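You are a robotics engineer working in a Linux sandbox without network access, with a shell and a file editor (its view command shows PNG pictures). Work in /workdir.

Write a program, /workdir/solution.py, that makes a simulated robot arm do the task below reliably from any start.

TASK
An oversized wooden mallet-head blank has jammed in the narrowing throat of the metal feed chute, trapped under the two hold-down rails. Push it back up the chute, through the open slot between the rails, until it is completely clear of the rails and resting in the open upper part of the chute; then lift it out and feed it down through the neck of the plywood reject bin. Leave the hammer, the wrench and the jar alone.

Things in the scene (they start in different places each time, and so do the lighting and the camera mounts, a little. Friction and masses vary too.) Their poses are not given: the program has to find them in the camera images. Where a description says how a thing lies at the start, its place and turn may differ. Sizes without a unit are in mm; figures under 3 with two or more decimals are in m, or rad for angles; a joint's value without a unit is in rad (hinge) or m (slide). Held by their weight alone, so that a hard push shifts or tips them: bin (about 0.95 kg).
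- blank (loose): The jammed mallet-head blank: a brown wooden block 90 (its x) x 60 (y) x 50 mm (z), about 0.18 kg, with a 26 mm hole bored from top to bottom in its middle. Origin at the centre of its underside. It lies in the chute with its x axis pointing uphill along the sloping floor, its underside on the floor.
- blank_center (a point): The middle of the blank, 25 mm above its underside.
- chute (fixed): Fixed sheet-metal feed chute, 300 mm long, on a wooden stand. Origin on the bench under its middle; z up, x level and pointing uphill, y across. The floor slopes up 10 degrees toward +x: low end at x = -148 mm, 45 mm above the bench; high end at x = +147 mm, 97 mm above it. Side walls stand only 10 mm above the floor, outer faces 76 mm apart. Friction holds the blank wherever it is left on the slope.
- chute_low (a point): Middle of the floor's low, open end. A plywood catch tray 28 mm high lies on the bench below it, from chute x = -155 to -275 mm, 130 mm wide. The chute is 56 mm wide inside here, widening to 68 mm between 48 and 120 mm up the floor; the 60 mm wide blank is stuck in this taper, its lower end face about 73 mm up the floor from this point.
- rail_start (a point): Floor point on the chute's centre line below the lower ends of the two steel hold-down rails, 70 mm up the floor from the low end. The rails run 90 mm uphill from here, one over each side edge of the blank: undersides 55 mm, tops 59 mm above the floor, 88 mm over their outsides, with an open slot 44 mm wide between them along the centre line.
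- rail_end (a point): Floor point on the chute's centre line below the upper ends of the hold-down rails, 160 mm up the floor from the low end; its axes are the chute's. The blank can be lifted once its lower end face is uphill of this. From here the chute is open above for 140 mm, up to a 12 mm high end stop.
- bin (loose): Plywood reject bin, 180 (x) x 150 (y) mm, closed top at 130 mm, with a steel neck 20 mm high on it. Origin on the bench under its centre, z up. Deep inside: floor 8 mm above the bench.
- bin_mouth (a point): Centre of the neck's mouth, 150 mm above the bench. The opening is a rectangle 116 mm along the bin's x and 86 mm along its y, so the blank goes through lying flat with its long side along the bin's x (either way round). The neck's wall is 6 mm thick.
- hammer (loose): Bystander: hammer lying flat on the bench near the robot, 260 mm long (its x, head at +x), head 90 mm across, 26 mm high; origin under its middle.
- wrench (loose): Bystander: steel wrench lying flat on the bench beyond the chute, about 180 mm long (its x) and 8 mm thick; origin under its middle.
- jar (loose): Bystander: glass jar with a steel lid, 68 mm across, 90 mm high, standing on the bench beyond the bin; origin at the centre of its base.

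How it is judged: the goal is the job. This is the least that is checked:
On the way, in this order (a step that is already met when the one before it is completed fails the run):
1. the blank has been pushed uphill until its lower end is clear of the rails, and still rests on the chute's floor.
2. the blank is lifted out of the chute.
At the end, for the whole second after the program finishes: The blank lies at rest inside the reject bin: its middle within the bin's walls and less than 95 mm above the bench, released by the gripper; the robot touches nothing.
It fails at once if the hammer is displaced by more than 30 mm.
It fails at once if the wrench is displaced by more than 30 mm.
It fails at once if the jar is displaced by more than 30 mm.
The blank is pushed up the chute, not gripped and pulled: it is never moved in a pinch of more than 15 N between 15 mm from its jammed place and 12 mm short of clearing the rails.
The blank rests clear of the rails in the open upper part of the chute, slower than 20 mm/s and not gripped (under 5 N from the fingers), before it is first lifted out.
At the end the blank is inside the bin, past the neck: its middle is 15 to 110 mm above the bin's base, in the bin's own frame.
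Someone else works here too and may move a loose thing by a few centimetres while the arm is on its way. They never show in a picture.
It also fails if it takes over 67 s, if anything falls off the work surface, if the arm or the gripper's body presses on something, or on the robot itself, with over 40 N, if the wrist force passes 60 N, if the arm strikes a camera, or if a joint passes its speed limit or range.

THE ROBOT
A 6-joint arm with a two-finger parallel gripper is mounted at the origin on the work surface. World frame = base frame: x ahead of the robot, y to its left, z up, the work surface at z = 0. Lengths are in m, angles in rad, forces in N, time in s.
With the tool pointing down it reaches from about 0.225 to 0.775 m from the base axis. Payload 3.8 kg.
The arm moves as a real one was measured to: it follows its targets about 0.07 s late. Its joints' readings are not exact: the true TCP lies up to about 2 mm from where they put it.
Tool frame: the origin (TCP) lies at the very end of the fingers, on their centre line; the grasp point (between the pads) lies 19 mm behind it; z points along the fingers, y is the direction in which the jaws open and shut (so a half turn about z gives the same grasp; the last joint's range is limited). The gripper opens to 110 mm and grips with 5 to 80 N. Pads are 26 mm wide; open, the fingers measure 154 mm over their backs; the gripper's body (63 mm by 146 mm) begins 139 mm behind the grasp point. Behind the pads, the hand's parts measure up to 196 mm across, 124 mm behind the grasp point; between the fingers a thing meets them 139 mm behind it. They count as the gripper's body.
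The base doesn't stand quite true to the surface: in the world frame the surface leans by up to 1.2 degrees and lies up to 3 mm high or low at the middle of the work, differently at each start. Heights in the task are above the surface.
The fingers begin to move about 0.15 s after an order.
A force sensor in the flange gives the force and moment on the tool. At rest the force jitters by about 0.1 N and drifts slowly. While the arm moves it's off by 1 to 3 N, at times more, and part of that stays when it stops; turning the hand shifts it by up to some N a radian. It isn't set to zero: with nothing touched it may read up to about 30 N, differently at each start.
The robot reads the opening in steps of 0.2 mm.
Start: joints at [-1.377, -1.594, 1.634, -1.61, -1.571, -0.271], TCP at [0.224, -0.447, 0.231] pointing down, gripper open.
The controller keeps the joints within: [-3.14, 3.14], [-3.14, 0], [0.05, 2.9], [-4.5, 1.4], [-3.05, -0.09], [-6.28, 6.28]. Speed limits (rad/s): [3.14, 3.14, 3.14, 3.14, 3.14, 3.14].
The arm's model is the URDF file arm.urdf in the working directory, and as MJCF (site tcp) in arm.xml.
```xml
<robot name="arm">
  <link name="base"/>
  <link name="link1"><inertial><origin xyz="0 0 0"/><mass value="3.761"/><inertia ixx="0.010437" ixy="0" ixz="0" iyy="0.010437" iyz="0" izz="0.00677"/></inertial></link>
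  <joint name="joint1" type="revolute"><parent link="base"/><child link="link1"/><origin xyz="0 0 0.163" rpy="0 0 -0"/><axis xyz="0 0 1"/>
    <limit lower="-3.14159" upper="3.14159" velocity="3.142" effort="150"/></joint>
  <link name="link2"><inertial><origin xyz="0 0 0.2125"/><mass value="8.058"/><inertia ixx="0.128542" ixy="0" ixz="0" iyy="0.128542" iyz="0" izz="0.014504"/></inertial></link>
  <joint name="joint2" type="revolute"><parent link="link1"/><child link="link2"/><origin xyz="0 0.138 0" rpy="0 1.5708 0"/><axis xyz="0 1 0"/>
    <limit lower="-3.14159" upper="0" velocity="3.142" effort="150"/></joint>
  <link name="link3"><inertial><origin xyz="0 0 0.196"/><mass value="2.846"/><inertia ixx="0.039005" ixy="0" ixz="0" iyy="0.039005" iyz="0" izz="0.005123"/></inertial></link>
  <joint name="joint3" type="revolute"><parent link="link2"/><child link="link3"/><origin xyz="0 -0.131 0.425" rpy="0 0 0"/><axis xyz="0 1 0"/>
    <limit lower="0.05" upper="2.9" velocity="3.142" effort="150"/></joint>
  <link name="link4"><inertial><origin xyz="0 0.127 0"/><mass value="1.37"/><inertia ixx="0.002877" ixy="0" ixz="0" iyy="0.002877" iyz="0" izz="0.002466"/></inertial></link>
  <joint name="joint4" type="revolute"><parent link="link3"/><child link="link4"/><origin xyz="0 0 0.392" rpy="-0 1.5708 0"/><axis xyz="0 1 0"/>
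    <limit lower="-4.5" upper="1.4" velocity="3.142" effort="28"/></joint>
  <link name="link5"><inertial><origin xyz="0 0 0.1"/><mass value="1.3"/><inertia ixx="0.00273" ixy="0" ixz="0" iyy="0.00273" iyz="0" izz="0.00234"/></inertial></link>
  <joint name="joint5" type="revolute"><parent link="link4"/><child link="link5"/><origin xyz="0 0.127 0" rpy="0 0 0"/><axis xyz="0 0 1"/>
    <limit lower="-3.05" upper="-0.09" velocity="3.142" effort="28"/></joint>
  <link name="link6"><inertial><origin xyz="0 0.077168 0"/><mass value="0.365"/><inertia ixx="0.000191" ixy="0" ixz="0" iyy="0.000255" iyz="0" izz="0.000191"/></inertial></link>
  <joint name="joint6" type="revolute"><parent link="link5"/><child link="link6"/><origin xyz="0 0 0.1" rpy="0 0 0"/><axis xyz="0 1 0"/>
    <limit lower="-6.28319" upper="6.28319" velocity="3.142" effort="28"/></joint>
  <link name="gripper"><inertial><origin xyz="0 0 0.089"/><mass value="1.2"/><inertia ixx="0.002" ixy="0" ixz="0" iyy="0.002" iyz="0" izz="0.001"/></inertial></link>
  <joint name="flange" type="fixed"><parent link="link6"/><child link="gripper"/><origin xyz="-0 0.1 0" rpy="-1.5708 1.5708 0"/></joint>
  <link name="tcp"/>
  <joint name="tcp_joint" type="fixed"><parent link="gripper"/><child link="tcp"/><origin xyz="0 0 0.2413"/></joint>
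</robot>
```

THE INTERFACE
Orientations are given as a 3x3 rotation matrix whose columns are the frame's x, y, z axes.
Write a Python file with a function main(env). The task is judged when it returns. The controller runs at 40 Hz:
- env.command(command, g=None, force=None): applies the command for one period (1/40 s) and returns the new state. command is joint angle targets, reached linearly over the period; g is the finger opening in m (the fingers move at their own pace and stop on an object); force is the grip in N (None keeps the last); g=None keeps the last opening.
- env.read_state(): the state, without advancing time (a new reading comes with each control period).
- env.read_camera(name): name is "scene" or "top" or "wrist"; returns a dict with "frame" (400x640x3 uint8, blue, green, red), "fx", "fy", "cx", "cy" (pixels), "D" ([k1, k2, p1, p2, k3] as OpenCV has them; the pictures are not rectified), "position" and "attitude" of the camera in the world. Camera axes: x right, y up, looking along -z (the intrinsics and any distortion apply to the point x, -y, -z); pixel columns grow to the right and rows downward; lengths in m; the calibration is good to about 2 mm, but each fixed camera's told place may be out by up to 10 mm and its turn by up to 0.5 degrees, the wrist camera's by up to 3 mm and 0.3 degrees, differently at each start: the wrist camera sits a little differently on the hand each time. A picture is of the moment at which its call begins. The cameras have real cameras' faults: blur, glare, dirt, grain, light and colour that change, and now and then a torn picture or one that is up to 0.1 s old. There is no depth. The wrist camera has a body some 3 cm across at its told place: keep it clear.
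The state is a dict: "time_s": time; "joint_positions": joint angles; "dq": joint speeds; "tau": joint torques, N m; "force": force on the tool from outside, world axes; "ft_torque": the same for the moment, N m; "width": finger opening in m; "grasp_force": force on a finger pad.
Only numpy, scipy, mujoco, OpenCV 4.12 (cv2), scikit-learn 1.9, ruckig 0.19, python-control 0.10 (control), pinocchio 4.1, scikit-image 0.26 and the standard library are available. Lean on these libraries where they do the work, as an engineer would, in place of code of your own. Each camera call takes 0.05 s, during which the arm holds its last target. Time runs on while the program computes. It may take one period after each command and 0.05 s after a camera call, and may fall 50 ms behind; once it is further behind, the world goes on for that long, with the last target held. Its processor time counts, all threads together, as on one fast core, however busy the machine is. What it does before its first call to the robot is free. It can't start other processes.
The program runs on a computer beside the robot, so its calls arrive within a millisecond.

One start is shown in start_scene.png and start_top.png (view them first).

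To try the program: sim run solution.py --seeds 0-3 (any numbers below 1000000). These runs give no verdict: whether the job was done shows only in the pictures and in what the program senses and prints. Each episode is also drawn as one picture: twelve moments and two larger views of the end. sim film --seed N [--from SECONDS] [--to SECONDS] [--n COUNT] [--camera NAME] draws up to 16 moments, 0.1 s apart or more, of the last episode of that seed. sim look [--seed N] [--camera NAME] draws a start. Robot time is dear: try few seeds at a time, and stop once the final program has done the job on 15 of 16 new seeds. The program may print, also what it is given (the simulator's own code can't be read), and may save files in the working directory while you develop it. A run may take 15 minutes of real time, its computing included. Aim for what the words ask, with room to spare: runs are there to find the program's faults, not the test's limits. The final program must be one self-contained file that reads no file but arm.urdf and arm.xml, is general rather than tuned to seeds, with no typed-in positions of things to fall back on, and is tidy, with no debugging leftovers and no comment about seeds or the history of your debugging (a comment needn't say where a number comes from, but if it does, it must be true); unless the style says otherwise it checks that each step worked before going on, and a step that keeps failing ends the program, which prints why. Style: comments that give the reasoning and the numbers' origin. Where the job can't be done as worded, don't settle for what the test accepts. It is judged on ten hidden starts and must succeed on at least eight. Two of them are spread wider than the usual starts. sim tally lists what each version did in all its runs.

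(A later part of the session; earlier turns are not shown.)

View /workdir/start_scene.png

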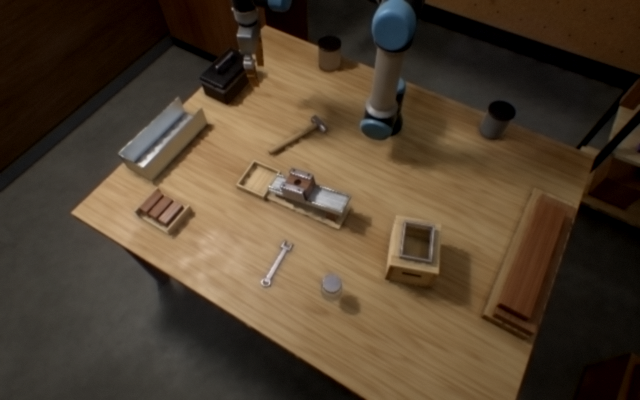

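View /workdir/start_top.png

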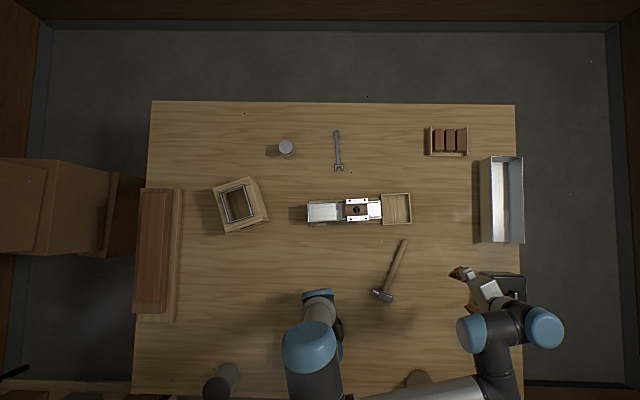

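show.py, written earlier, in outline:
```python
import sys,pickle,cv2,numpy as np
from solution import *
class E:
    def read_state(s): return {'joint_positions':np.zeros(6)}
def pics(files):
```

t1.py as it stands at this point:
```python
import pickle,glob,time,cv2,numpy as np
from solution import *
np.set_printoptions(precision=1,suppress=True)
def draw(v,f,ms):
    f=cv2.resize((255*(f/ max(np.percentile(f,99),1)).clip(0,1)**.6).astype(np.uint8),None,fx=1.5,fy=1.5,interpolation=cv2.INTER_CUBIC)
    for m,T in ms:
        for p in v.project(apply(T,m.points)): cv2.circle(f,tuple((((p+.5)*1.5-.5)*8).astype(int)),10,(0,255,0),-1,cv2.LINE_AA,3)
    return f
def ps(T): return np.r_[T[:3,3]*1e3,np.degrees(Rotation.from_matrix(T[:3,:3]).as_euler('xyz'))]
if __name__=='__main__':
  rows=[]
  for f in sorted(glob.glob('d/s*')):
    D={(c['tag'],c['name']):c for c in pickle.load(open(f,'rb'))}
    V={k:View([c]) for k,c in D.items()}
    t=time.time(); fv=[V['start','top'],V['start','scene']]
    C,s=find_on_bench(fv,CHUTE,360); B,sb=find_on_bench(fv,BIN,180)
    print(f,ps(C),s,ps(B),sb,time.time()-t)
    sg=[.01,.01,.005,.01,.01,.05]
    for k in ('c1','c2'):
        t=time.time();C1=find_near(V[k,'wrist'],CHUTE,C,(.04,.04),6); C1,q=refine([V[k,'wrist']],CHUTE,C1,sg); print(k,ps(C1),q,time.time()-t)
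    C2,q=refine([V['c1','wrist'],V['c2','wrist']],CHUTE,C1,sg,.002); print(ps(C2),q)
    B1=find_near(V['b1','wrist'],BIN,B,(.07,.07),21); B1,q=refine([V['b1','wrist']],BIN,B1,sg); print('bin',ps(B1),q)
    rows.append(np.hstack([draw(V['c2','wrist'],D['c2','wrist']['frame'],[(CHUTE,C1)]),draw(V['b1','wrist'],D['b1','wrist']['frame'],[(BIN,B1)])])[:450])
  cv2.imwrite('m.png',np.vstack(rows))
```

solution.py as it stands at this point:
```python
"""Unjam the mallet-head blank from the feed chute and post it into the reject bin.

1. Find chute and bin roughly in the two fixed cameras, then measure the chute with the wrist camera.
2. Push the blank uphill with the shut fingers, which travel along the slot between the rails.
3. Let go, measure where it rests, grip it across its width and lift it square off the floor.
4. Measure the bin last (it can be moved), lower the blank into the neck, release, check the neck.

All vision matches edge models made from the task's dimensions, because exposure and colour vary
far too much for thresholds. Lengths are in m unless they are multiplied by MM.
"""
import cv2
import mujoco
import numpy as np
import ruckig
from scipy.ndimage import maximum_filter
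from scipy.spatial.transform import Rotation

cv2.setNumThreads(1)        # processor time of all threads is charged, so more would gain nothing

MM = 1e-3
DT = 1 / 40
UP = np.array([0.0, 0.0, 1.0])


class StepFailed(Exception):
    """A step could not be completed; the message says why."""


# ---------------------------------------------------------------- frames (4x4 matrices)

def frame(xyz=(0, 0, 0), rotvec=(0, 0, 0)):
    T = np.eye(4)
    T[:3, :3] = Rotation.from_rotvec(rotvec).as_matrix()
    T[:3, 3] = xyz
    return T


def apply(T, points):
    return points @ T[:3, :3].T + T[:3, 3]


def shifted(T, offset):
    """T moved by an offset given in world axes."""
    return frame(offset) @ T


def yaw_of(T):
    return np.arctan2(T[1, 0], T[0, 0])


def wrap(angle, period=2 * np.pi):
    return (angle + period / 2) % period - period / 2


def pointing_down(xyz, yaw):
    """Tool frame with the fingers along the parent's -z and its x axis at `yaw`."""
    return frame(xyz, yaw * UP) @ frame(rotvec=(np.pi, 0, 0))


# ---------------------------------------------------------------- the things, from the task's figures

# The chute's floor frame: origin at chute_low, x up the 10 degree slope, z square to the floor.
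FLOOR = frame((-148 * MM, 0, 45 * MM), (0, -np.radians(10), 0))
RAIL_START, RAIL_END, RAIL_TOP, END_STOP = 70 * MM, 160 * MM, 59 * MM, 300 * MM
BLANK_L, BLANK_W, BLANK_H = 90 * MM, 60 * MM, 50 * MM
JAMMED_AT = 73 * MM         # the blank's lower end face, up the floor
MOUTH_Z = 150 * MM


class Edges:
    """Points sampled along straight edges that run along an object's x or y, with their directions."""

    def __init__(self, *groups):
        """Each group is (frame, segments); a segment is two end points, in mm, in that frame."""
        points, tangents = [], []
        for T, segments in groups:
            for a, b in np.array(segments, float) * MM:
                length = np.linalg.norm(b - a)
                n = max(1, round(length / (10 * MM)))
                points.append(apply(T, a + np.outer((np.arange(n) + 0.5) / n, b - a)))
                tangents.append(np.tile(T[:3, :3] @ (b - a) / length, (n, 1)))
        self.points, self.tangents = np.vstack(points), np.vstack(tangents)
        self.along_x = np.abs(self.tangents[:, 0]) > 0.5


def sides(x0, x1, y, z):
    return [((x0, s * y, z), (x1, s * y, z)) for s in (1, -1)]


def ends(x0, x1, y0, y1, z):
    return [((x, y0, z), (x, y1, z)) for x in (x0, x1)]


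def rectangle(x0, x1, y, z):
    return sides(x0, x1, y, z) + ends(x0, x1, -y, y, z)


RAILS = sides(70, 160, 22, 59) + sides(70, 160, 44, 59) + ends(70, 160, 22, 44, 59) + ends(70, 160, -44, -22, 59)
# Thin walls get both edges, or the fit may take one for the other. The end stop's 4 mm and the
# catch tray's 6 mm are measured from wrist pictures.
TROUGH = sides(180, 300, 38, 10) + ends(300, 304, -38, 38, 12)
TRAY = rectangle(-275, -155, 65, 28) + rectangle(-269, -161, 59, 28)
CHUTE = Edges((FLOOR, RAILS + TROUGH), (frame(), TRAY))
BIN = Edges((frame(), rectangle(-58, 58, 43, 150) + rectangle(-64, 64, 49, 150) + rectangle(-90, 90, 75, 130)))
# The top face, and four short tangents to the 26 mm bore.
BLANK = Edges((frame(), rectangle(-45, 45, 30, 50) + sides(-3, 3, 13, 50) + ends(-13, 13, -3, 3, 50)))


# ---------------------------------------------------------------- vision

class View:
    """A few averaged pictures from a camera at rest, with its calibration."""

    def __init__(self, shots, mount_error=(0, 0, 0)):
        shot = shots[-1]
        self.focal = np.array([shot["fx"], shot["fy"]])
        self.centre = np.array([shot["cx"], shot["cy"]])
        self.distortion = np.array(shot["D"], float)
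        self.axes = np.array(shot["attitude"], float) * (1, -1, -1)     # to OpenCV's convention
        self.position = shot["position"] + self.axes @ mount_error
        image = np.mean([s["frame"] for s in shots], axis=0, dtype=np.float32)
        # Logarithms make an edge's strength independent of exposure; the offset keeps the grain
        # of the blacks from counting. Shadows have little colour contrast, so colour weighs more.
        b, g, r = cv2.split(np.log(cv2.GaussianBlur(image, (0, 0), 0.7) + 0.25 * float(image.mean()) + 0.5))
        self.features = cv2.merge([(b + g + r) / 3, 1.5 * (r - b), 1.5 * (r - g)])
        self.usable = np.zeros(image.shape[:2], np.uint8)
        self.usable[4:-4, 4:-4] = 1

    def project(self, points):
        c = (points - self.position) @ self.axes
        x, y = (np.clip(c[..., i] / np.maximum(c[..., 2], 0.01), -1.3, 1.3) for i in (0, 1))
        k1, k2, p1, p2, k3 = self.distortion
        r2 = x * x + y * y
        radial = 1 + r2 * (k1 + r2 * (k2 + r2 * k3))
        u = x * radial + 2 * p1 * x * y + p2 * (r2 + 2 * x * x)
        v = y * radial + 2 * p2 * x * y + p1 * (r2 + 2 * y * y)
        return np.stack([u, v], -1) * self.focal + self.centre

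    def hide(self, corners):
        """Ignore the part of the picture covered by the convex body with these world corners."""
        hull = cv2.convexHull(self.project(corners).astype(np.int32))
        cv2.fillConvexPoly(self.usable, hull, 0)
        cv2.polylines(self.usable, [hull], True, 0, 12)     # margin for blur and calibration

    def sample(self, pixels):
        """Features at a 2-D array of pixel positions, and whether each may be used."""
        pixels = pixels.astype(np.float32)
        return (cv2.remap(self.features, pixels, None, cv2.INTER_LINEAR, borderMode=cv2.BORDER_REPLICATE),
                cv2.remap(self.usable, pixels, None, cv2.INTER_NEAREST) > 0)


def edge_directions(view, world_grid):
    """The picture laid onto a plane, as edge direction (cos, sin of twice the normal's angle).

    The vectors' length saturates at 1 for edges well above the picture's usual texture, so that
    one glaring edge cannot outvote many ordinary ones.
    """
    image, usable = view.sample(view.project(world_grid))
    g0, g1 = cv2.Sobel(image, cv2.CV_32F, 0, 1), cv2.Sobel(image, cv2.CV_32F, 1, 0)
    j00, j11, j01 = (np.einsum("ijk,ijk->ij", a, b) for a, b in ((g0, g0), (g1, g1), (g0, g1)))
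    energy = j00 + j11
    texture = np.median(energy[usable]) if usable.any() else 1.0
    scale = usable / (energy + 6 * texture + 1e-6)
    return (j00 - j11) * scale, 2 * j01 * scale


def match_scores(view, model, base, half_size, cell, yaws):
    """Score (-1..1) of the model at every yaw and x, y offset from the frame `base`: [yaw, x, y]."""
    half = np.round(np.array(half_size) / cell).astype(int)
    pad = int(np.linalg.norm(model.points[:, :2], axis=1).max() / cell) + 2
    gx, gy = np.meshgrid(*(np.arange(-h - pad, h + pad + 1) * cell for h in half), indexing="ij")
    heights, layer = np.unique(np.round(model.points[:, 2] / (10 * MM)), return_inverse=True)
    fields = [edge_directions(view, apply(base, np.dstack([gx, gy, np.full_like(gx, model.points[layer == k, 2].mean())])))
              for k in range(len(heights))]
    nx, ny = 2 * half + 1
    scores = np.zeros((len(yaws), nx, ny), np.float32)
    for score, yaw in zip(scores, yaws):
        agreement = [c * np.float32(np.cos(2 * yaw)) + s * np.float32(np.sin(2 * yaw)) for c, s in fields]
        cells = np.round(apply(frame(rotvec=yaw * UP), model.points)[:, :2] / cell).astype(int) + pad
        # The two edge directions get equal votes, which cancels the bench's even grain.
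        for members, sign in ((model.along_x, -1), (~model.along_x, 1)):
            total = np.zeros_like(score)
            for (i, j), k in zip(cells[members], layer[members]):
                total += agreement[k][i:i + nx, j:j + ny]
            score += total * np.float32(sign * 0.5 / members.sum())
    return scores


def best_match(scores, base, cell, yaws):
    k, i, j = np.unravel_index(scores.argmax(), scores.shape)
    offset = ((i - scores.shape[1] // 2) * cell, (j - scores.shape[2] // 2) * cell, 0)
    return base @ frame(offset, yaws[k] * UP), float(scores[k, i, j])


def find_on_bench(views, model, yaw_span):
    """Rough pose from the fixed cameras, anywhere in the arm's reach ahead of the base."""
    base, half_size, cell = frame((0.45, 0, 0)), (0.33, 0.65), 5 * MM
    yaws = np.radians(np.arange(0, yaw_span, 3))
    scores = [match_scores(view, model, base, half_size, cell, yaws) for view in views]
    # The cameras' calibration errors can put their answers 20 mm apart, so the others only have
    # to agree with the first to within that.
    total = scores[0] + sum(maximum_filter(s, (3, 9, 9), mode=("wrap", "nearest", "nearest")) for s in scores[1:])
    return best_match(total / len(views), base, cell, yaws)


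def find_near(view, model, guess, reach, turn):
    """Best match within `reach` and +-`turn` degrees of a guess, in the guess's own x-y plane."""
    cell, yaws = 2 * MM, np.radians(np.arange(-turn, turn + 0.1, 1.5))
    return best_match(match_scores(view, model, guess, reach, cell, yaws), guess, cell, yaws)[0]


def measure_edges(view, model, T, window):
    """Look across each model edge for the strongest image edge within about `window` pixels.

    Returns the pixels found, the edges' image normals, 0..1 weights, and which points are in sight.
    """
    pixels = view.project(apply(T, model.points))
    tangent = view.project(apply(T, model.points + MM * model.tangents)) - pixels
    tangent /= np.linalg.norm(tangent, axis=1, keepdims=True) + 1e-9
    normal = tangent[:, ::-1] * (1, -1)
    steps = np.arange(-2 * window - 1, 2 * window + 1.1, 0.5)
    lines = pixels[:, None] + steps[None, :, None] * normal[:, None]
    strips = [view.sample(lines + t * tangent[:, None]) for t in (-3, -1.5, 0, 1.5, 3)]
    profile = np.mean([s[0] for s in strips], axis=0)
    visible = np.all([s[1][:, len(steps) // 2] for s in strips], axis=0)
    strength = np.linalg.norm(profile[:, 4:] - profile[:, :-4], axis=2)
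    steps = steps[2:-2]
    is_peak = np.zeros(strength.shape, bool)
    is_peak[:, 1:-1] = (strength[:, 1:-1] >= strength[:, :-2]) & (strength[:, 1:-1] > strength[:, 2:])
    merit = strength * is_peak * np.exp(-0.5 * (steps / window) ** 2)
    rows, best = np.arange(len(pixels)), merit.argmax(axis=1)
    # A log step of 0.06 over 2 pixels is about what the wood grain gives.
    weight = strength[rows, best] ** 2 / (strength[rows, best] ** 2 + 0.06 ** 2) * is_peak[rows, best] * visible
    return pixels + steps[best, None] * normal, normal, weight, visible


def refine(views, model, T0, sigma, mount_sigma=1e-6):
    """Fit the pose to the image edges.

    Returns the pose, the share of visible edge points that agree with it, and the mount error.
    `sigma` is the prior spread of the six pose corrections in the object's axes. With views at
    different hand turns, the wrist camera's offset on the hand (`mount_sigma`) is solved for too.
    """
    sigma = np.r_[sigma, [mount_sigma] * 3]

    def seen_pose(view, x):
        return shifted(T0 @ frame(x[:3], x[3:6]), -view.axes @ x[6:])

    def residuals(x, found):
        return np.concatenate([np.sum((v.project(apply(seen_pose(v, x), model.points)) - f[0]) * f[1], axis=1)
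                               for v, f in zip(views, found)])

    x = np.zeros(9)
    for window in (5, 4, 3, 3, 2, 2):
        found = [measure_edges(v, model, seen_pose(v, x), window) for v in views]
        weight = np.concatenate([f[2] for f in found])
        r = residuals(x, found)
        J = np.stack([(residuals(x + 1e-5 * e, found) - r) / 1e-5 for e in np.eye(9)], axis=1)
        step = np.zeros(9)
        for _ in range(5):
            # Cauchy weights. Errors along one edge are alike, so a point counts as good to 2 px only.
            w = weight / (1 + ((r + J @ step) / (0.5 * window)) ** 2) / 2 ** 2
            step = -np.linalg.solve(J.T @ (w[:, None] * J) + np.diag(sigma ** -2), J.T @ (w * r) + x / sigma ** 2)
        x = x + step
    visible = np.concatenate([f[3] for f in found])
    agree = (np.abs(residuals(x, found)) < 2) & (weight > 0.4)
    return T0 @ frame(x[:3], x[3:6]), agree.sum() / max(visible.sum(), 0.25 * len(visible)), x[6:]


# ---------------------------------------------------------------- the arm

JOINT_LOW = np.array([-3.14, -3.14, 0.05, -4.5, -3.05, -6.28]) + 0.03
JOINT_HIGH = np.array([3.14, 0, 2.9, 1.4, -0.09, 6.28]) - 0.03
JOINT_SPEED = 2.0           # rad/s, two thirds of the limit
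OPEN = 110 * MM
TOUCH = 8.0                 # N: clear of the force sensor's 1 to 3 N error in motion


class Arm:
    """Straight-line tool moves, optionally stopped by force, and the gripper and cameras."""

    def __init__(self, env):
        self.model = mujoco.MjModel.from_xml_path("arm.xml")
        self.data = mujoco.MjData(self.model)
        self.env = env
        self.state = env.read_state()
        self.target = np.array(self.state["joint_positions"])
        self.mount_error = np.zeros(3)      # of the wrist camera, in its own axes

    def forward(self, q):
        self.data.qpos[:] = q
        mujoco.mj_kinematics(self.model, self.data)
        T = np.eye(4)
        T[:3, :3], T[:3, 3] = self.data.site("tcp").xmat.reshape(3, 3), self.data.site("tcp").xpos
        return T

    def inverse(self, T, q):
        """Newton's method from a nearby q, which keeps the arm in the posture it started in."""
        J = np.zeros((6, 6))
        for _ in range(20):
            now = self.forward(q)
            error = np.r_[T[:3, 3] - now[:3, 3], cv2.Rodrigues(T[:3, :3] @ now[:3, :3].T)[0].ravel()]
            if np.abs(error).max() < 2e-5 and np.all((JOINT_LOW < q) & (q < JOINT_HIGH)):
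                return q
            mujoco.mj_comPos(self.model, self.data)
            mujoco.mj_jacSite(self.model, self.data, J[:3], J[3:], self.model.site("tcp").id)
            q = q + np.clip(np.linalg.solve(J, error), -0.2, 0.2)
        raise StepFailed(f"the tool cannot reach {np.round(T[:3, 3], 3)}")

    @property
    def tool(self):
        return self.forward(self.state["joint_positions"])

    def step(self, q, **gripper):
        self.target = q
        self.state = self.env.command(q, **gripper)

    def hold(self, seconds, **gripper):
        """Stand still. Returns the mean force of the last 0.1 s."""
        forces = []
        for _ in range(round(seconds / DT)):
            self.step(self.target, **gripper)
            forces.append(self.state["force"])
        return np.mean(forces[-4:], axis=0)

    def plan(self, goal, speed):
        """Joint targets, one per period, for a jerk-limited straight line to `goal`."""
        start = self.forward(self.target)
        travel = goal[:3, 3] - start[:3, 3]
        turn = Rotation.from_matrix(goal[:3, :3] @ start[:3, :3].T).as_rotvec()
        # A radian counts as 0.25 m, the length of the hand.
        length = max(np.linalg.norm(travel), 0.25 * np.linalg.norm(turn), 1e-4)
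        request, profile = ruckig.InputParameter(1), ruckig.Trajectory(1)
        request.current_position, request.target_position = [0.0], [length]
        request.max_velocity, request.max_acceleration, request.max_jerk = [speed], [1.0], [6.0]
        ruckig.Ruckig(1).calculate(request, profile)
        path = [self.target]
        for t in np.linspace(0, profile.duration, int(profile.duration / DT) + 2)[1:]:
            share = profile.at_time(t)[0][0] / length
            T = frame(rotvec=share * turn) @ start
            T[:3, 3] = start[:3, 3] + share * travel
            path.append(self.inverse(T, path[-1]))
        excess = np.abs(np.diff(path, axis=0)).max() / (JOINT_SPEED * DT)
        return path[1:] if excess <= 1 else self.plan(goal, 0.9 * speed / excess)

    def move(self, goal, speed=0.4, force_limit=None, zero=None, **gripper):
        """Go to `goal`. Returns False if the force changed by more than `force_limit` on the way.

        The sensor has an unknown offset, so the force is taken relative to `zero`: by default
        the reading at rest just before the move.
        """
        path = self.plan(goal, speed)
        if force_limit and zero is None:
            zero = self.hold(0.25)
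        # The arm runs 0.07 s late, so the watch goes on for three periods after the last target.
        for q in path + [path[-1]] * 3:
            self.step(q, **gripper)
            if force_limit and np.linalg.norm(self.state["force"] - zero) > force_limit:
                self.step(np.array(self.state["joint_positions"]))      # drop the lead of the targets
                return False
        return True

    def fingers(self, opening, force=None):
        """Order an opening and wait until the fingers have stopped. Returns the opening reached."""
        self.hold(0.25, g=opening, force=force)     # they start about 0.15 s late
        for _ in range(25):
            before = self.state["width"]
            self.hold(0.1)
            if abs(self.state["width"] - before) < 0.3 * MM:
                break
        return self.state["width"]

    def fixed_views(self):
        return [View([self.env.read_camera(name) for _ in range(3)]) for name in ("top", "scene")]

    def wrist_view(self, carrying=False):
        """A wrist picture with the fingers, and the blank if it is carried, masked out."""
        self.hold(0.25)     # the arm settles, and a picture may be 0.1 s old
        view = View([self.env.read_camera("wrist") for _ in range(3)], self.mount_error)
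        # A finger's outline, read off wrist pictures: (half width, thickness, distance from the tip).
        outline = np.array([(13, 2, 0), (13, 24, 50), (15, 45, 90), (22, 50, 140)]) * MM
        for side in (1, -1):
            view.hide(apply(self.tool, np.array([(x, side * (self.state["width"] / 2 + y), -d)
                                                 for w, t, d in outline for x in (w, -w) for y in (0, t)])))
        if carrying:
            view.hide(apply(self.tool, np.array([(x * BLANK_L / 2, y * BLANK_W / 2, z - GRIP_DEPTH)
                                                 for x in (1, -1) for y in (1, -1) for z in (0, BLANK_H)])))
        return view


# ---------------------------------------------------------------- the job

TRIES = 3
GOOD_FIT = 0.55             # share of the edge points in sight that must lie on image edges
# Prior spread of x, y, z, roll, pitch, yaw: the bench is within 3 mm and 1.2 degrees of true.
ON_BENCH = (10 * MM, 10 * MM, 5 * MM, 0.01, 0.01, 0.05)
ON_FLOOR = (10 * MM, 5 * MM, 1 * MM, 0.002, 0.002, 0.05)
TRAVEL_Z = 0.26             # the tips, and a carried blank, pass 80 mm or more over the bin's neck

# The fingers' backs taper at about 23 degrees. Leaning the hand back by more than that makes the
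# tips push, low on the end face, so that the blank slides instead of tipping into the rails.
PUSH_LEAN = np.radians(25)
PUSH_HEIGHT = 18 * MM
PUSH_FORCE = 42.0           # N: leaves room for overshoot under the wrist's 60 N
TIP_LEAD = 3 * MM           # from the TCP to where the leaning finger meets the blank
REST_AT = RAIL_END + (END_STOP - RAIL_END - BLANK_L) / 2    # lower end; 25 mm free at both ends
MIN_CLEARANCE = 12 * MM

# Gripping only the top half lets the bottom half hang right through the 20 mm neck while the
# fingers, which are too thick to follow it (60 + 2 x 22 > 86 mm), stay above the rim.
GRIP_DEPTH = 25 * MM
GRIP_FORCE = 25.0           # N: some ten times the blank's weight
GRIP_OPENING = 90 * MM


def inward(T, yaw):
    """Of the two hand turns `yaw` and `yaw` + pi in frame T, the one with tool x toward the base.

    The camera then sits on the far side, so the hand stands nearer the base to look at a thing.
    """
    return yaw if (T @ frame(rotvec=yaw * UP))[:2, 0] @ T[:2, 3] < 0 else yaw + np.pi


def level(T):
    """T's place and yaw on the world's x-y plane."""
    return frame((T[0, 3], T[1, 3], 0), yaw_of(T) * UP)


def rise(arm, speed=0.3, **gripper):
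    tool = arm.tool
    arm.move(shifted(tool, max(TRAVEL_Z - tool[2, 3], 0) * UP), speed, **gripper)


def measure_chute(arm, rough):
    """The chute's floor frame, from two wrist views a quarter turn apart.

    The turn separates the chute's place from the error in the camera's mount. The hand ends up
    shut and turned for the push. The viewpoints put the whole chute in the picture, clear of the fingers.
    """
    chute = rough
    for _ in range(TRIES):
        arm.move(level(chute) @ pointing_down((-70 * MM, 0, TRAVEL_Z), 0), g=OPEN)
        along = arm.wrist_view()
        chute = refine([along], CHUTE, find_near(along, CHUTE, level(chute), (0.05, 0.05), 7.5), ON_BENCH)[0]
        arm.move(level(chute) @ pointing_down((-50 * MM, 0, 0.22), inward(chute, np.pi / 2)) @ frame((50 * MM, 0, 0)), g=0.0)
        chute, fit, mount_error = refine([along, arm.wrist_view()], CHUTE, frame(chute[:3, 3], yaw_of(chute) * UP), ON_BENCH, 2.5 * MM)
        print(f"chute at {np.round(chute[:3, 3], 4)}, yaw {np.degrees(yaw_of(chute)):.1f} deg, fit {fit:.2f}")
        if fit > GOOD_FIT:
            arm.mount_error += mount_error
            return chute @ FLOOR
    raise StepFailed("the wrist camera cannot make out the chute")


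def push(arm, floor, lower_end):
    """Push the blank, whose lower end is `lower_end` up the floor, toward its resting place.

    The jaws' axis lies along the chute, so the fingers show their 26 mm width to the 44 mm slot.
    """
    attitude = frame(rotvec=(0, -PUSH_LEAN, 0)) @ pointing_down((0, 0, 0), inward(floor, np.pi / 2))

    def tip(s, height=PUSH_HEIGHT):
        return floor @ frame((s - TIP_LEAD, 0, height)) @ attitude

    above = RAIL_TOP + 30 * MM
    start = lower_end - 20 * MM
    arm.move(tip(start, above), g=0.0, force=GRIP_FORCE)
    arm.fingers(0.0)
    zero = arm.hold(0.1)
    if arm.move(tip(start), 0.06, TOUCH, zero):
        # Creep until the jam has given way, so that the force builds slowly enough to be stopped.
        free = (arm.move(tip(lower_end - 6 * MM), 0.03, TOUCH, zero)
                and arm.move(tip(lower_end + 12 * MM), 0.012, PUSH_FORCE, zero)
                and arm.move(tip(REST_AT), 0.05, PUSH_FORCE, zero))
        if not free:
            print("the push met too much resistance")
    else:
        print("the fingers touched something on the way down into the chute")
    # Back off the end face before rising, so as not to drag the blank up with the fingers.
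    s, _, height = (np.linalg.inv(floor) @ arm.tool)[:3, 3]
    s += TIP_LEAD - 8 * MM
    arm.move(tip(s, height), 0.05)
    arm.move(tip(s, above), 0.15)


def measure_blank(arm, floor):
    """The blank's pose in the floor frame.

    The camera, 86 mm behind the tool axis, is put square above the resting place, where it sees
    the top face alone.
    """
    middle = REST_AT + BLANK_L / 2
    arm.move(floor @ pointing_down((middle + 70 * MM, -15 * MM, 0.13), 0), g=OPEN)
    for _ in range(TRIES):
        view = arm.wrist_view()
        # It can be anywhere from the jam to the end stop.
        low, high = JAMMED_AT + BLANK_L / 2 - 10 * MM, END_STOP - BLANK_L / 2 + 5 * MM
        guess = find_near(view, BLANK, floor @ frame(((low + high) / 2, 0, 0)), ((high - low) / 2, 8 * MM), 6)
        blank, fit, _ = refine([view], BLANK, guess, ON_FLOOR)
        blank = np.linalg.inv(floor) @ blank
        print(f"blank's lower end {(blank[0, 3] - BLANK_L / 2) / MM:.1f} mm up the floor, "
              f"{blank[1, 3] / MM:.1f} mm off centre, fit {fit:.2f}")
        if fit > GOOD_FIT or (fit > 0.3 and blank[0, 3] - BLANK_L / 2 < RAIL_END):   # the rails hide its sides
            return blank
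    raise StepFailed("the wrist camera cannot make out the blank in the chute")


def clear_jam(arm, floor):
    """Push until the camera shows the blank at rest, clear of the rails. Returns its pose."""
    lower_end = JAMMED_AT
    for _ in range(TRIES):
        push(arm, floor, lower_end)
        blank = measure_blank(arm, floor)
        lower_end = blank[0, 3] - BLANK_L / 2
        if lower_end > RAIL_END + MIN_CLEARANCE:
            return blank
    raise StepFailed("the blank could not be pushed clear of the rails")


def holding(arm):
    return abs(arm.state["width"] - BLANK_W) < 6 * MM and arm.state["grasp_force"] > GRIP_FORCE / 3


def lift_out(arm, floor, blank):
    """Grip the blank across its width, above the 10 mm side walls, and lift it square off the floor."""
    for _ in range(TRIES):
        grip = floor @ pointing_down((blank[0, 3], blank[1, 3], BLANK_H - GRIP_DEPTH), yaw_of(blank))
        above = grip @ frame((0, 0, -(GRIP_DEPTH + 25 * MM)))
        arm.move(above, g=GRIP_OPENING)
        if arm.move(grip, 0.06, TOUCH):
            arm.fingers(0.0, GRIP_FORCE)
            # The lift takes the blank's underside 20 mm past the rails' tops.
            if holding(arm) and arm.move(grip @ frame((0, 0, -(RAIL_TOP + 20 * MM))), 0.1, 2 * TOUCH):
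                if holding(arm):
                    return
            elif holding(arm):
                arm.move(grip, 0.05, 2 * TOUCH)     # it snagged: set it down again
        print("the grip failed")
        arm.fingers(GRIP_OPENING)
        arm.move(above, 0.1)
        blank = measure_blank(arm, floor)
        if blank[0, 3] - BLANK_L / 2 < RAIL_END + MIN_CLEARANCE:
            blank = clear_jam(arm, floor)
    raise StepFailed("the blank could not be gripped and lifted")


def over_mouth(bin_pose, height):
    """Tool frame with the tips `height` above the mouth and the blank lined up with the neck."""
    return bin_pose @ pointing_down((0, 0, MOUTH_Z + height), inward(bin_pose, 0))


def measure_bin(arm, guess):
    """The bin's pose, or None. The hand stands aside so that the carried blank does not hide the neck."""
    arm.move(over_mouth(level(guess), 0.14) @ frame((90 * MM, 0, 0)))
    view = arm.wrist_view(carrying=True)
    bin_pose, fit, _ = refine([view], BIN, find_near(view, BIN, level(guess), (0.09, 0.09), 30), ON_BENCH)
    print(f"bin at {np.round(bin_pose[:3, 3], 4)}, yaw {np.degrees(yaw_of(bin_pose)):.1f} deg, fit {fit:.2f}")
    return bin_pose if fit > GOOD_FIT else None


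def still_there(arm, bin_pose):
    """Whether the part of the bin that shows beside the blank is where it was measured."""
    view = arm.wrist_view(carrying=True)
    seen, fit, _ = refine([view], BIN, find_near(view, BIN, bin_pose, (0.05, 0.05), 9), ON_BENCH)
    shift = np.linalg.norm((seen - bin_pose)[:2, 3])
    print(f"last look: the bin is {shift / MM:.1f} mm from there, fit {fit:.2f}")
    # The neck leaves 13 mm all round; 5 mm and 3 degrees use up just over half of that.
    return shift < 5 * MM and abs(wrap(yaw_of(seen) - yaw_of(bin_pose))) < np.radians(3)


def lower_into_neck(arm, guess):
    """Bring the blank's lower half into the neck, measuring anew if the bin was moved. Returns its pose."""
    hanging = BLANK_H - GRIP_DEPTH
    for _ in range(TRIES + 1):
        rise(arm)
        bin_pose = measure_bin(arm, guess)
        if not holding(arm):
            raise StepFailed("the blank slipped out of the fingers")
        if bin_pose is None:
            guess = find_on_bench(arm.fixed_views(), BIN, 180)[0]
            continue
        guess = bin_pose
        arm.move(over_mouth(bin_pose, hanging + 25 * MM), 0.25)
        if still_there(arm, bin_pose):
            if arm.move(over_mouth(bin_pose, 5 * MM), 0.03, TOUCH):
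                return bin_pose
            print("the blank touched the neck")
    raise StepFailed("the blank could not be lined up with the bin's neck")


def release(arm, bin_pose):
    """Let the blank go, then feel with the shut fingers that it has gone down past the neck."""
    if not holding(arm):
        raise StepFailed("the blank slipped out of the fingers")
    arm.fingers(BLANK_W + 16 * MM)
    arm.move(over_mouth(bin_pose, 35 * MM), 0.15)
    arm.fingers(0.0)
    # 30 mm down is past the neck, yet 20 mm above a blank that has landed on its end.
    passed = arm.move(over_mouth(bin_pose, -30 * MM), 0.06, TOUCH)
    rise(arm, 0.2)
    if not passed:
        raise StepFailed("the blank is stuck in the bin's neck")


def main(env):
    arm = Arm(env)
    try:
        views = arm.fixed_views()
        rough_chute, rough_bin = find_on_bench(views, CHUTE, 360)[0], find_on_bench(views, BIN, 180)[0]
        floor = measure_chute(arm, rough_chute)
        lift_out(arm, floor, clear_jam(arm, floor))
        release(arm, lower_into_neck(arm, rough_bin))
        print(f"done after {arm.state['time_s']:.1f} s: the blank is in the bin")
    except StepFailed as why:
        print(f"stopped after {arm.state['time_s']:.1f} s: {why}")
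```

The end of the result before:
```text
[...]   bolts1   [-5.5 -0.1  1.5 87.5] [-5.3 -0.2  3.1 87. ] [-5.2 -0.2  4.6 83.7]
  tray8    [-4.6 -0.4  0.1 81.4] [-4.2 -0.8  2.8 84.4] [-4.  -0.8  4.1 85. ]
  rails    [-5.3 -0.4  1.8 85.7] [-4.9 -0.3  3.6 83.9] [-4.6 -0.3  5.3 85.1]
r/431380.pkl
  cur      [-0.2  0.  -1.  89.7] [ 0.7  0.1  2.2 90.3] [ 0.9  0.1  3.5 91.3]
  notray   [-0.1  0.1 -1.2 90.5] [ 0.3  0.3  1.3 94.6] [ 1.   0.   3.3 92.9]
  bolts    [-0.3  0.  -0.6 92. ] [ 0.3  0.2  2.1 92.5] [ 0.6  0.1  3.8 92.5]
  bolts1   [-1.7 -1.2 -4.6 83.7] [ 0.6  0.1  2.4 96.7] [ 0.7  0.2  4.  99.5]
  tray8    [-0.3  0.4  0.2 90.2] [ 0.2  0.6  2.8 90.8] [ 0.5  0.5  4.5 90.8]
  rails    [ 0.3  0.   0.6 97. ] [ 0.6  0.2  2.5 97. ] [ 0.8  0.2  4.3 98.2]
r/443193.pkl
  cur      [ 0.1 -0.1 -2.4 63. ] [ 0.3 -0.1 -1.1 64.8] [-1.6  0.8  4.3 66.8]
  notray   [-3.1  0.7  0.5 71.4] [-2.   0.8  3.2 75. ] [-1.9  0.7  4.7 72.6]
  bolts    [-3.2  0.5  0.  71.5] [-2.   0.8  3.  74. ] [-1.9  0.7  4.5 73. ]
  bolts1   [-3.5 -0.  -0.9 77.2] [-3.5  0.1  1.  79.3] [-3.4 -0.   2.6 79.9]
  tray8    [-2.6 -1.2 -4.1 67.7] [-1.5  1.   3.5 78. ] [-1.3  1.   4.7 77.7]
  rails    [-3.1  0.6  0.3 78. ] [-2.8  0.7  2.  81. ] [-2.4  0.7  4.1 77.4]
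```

```bash
cd /workdir; python - <<'E'
s=open('solution.py').read()
def rep(a,b):
    global s
    assert s.count(a)==1,a
    s=s.replace(a,b)
rep("catch tray's 6 mm","catch tray's 8 mm")
rep("rectangle(-269, -161, 59, 28)","rectangle(-267, -163, 57, 28)")
rep('''def refine(views, model, T0, sigma, mount_sigma=1e-6):
    """Fit the pose to the image edges.
''','''def refine(views, model, matches, sigma, mount_sigma=1e-6):
    """Fit one pose to the edges in all views, starting in each from its own rough match.
''')
rep('''    sigma = np.r_[sigma, [mount_sigma] * 3]
''','''    T0, sigma = matches[-1], np.r_[sigma, [mount_sigma] * 3]
''')
rep('''    for window in (5, 4, 3, 3, 2, 2):
        found = [measure_edges(v, model, seen_pose(v, x), window) for v in views]
''','''    for window in (4, 4, 3, 3, 2, 2):
        found = [measure_edges(v, model, T, window) for v, T in zip(views, matches)]
''')
rep('''        x = x + step
''','''        x = x + step
        matches = [seen_pose(v, x) for v in views]
''')
a=s.index("    chute = rough\n"); b=s.index('        print(f"chute at')
s=s[:a]+'''    chute = rough
    for _ in range(TRIES):
        views, matches = [], []
        for opening, viewpoint in (
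                (OPEN, pointing_down((-70 * MM, 0, TRAVEL_Z), 0)),
                (0.0, pointing_down((-50 * MM, 0, 0.22), inward(chute, np.pi / 2)) @ frame((50 * MM, 0, 0)))):
            arm.move(level(chute) @ viewpoint, g=opening)
            views.append(arm.wrist_view())
            chute = find_near(views[-1], CHUTE, level(chute), (0.05, 0.05), 7.5)
            matches.append(chute)
        chute, fit, mount_error = refine(views, CHUTE, matches, ON_BENCH, 2.5 * MM)
'''+s[b:]
rep("refine([view], BLANK, guess, ON_FLOOR)","refine([view], BLANK, [guess], ON_FLOOR)")
rep("find_near(view, BIN, level(guess), (0.09, 0.09), 30), ON_BENCH","[find_near(view, BIN, level(guess), (0.09, 0.09), 30)], ON_BENCH")
rep("find_near(view, BIN, bin_pose, (0.05, 0.05), 9), ON_BENCH","[find_near(view, BIN, bin_pose, (0.05, 0.05), 9)], ON_BENCH")
rep('''        if still_there(arm, bin_pose):
            if arm.move(over_mouth(bin_pose, 5 * MM), 0.03, TOUCH):
                return bin_pose
            print("the blank touched the neck")
''','''        # The last look is taken just above the rim, to leave the bin little time to be moved unseen.
        if (arm.move(over_mouth(bin_pose, hanging + 10 * MM), 0.03, TOUCH) and still_there(arm, bin_pose)
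                and arm.move(over_mouth(bin_pose, 5 * MM), 0.03, TOUCH)):
            return bin_pose
        print("the neck was not where it had been measured, or the blank touched it")
''')
open('solution.py','w').write(s)
E
cat > t5.py <<'E'
from show import *
import glob
from t1 import ps
for f in sorted(glob.glob('r/*')):
    log,shots,fits=pickle.load(open(f,'rb')); print(f)
    views=[View(shots[:3]),View(shots[3:6])]
    for m,span in ((CHUTE,360),(BIN,180)):
        base, half_size, cell = frame((0.45, 0, 0)), (0.33, 0.65), 5 * MM
        yaws = np.radians(np.arange(0, span, 3))
        sc=[match_scores(view, m, base, half_size, cell, yaws) for view in views]
        tot=(sc[0]+maximum_filter(sc[1],(3,9,9)))/2; o=[]
        for t in (tot,*sc):
            k,i,j=np.unravel_index(t.argmax(),t.shape); b=t.max(); t=t.copy(); t[:,max(i-10,0):i+11,max(j-10,0):j+11]=0; o.append(f'{b:.2f}/{t.max():.2f} {k,i,j}'.replace('np.int64',''))
        print('  ',*o)
    def vw(x):
        v=View(shots[x['shot']-2:x['shot']+1]); v.usable=x['usable']; return v
    V=[vw(x) for x in fits[:2]]; g=level(fits[1]['T'])
    T,q,mt=refine(V,CHUTE,[find_near(v,CHUTE,g,(.05,.05),7.5) for v in V],ON_BENCH,.0025); print('  ',(np.linalg.inv(fits[1]['T']@FLOOR)@T@FLOOR@[.15,0,0,1])[:3]*1e3-[150,0,0],round(q,2),mt*1e3)
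    w=lambda V,m,g,r,sg:round(refine(V,m,[find_near(v,m,g,r,6) for v in V],sg,.0025)[1],2)
    print('   wrong fits: chute',[w(V,CHUTE,g@frame(o,a*UP),(.03,.03),ON_BENCH) for o,a in (((.08,0,0),0),((0,.07,0),0),((-.1,0,0),np.pi))],
      'bin',[w([vw(fits[3])],BIN,fits[3]['T']@frame(o,a*UP),(.02,.02),ON_BENCH) for o,a in (((.06,0,0),0),((0,.06,0),0),((0,0,0),np.pi/2),((0,.2,0),0))],
      'blank',[w([vw(fits[2])],BLANK,fits[2]['T']@frame(o),(.01,.008),ON_FLOOR) for o in ((.03,0,0),(-.03,0,0),(-.07,0,0))])
E
python t5.py
cat > t6.py <<'E'
import solution as S, numpy as np, itertools, io, contextlib
from solution import *
class Env:
    def __init__(s): s.q=np.array([-1.377,-1.594,1.634,-1.61,-1.571,-.271]); s.t=0; s.w=.11; s.hi=0; s.m3=9
    def read_state(s): return dict(joint_positions=s.q,time_s=s.t,force=np.zeros(3),width=s.w,grasp_force=25)
    def command(s,q,g=None,force=None): s.q=q; s.t+=DT; s.w=.06; s.m3=min(s.m3,q[2]); return s.read_state()
def run(C,B):
    e=Env(); Arm.fixed_views=lambda s:0; Arm.wrist_view=lambda s,carrying=0:0
    P={CHUTE:C,BIN:B,BLANK:C@FLOOR@frame((.23,0,0))}
    S.find_on_bench=lambda v,m,y:(P[m],1); S.find_near=lambda v,m,*a:P[m]; S.refine=lambda v,m,*a:(P[m],1,np.zeros(3))
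    o=io.StringIO()
    with contextlib.redirect_stdout(o): main(e)
    l=o.getvalue().splitlines()[-1]; return f'{e.t:.0f}s/{e.m3:.2f}' if 'done' in l else l
for x,y in itertools.product((.38,.62,.66,.70),(-.32,-.25,.1)):
    print(x,y,[run(frame((x,y,0),np.radians(a)*UP),frame((.5,.35,0))) for a in (55,90,125)])
for x,y in itertools.product((.33,.58,.63),(.15,.4,.46)):
    print('bin',x,y,[run(frame((.5,-.1,0),np.pi/2*UP),frame((x,y,0),np.radians(a)*UP)) for a in (-50,-25,0,45)])
E
python t6.py
```

```text
r/407733.pkl
   0.61/0.35 ((35), (81), (132)) 0.62/0.41 ((35), (81), (132)) 0.61/0.38 ((36), (80), (133))
   0.65/0.30 ((53), (70), (192)) 0.72/0.39 ((53), (70), (192)) 0.58/0.37 ((53), (68), (193))
   [2.  0.6 2.4] 0.78 [-1.4 -0.4  0.6]
   wrong fits: chute [np.float64(0.36), np.float64(0.28), np.float64(0.36)] bin [np.float64(0.61), np.float64(0.23), np.float64(0.45), np.float64(0.1)] blank [np.float64(0.74), np.float64(0.65), np.float64(0.5)]
r/415212.pkl
   0.53/0.33 ((31), (87), (91)) 0.66/0.50 ((31), (87), (91)) 0.42/0.40 ((92), (84), (153))
   0.60/0.28 ((1), (87), (197)) 0.68/0.48 ((1), (87), (197)) 0.52/0.38 ((0), (89), (197))
   [-3.3  0.4  8. ] 0.77 [-1.8  0.6  0.3]
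   wrong fits: chute [np.float64(0.43), np.float64(0.34), np.float64(0.38)] bin [np.float64(0.54), np.float64(0.25), np.float64(0.46), np.float64(0.2)] blank [np.float64(0.71), np.float64(0.59), np.float64(0.58)]
r/417197.pkl
   0.59/0.37 ((27), (99), (87)) 0.66/0.46 ((27), (99), (87)) 0.52/0.39 ((28), (100), (85))
   0.64/0.33 ((55), (61), (175)) 0.67/0.45 ((55), (61), (175)) 0.61/0.39 ((55), (60), (174))
   [-0.  -0.6  1.8] 0.86 [-3.6  3.   0.4]
   wrong fits: chute [np.float64(0.75), np.float64(0.8), np.float64(0.63)] bin [np.float64(0.63), np.float64(0.69), np.float64(0.66), np.float64(0.66)] blank [np.float64(0.88), np.float64(0.71), np.float64(0.79)]
r/424492.pkl
   0.55/0.29 ((29), (81), (105)) 0.52/0.36 ((29), (81), (105)) 0.57/0.39 ((29), (83), (105))
   0.62/0.29 ((6), (74), (196)) 0.58/0.39 ((6), (74), (196)) 0.66/0.39 ((7), (75), (196))
   [-4.1 -0.9  2.8] 0.88 [-2.7 -0.7  0.9]
   wrong fits: chute [np.float64(0.4), np.float64(0.22), np.float64(0.4)] bin [np.float64(0.71), np.float64(0.21), np.float64(0.51), np.float64(0.12)] blank [np.float64(0.85), np.float64(0.68), np.float64(0.58)]
r/431380.pkl
   0.63/0.34 ((35), (67), (138)) 0.64/0.43 ((35), (67), (138)) 0.61/0.39 ((35), (71), (137))
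   0.71/0.32 ((1), (79), (198)) 0.75/0.51 ((1), (79), (198)) 0.67/0.37 ((1), (84), (197))
   [0.5 0.4 2.9] 0.92 [ 0.9 -0.5  0.7]
   wrong fits: chute [np.float64(0.68), np.float64(0.61), np.float64(0.63)] bin [np.float64(0.58), np.float64(0.53), np.float64(0.77), np.float64(0.51)] blank [np.float64(0.91), np.float64(0.76), np.float64(0.75)]
r/443193.pkl
   0.59/0.34 ((25), (83), (92)) 0.62/0.42 ((25), (83), (92)) 0.56/0.46 ((25), (82), (90))
   0.70/0.34 ((59), (89), (205)) 0.74/0.41 ((59), (89), (205)) 0.67/0.39 ((59), (88), (205))
   [-1.3  0.5  1.2] 0.7 [-1.1  0.8  1.2]
   wrong fits: chute [np.float64(0.39), np.float64(0.22), np.float64(0.39)] bin [np.float64(0.65), np.float64(0.3), np.float64(0.54), np.float64(0.05)] blank [np.float64(0.65), np.float64(0.59), np.float64(0.5)]
0.38 -0.32 ['28s/1.26', '28s/1.03', '28s/0.65']
0.38 -0.25 ['28s/1.26', '28s/1.26', '28s/0.94']
0.38 0.1 ['29s/1.26', '28s/1.26', '28s/1.26']
0.62 -0.32 ['29s/0.93', 'stopped after 3.3 s: the tool cannot reach [ 0.612 -0.424  0.154]', 'stopped after 3.4 s: the tool cannot reach [ 0.641 -0.4    0.187]']
0.62 -0.25 ['28s/1.04', '28s/0.43', 'stopped after 3.4 s: the tool cannot reach [ 0.653 -0.333  0.175]']
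0.62 0.1 ['29s/1.12', '29s/1.21', '28s/0.62']
0.66 -0.32 ['29s/0.74', 'stopped after 3.4 s: the tool cannot reach [ 0.644 -0.413  0.167]', 'stopped after 3.5 s: the tool cannot reach [ 0.669 -0.396  0.198]']
0.66 -0.25 ['29s/0.87', 'stopped after 3.4 s: the tool cannot reach [ 0.657 -0.361  0.145]', 'stopped after 3.5 s: the tool cannot reach [ 0.681 -0.33   0.187]']
0.66 0.1 ['29s/0.96', '29s/1.06', '28s/0.15']
0.7 -0.32 ['29s/0.48', 'stopped after 0.0 s: the tool cannot reach [ 0.699 -0.39   0.26 ]', 'stopped after 0.0 s: the tool cannot reach [ 0.71  -0.381  0.258]']
0.7 -0.25 ['29s/0.65', 'stopped after 3.5 s: the tool cannot reach [ 0.688 -0.349  0.16 ]', 'stopped after 0.0 s: the tool cannot reach [ 0.739 -0.308  0.26 ]']
0.7 0.1 ['29s/0.76', '29s/0.89', 'stopped after 4.0 s: the tool cannot reach [0.75  0.011 0.157]']
bin 0.33 0.15 ['28s/1.40', '28s/1.40', '28s/1.40', '28s/1.40']
bin 0.33 0.4 ['29s/1.40', '28s/1.40', '28s/1.40', '28s/1.40']
bin 0.33 0.46 ['29s/1.35', '28s/1.33', '28s/1.39', '28s/1.39']
bin 0.58 0.15 ['28s/1.29', '28s/1.29', '28s/1.29', '28s/1.29']
bin 0.58 0.4 ['28s/0.80', '28s/0.90', '28s/0.90', '28s/0.90']
bin 0.58 0.46 ['28s/0.55', '28s/0.71', '28s/0.71', '28s/0.71']
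bin 0.63 0.15 ['28s/1.13', '28s/1.13', '28s/1.13', '28s/1.13']
bin 0.63 0.4 ['28s/0.58', '28s/0.68', '28s/0.68', '28s/0.68']
bin 0.63 0.46 ['28s/0.12', '28s/0.42', '28s/0.42', '28s/0.42']
```

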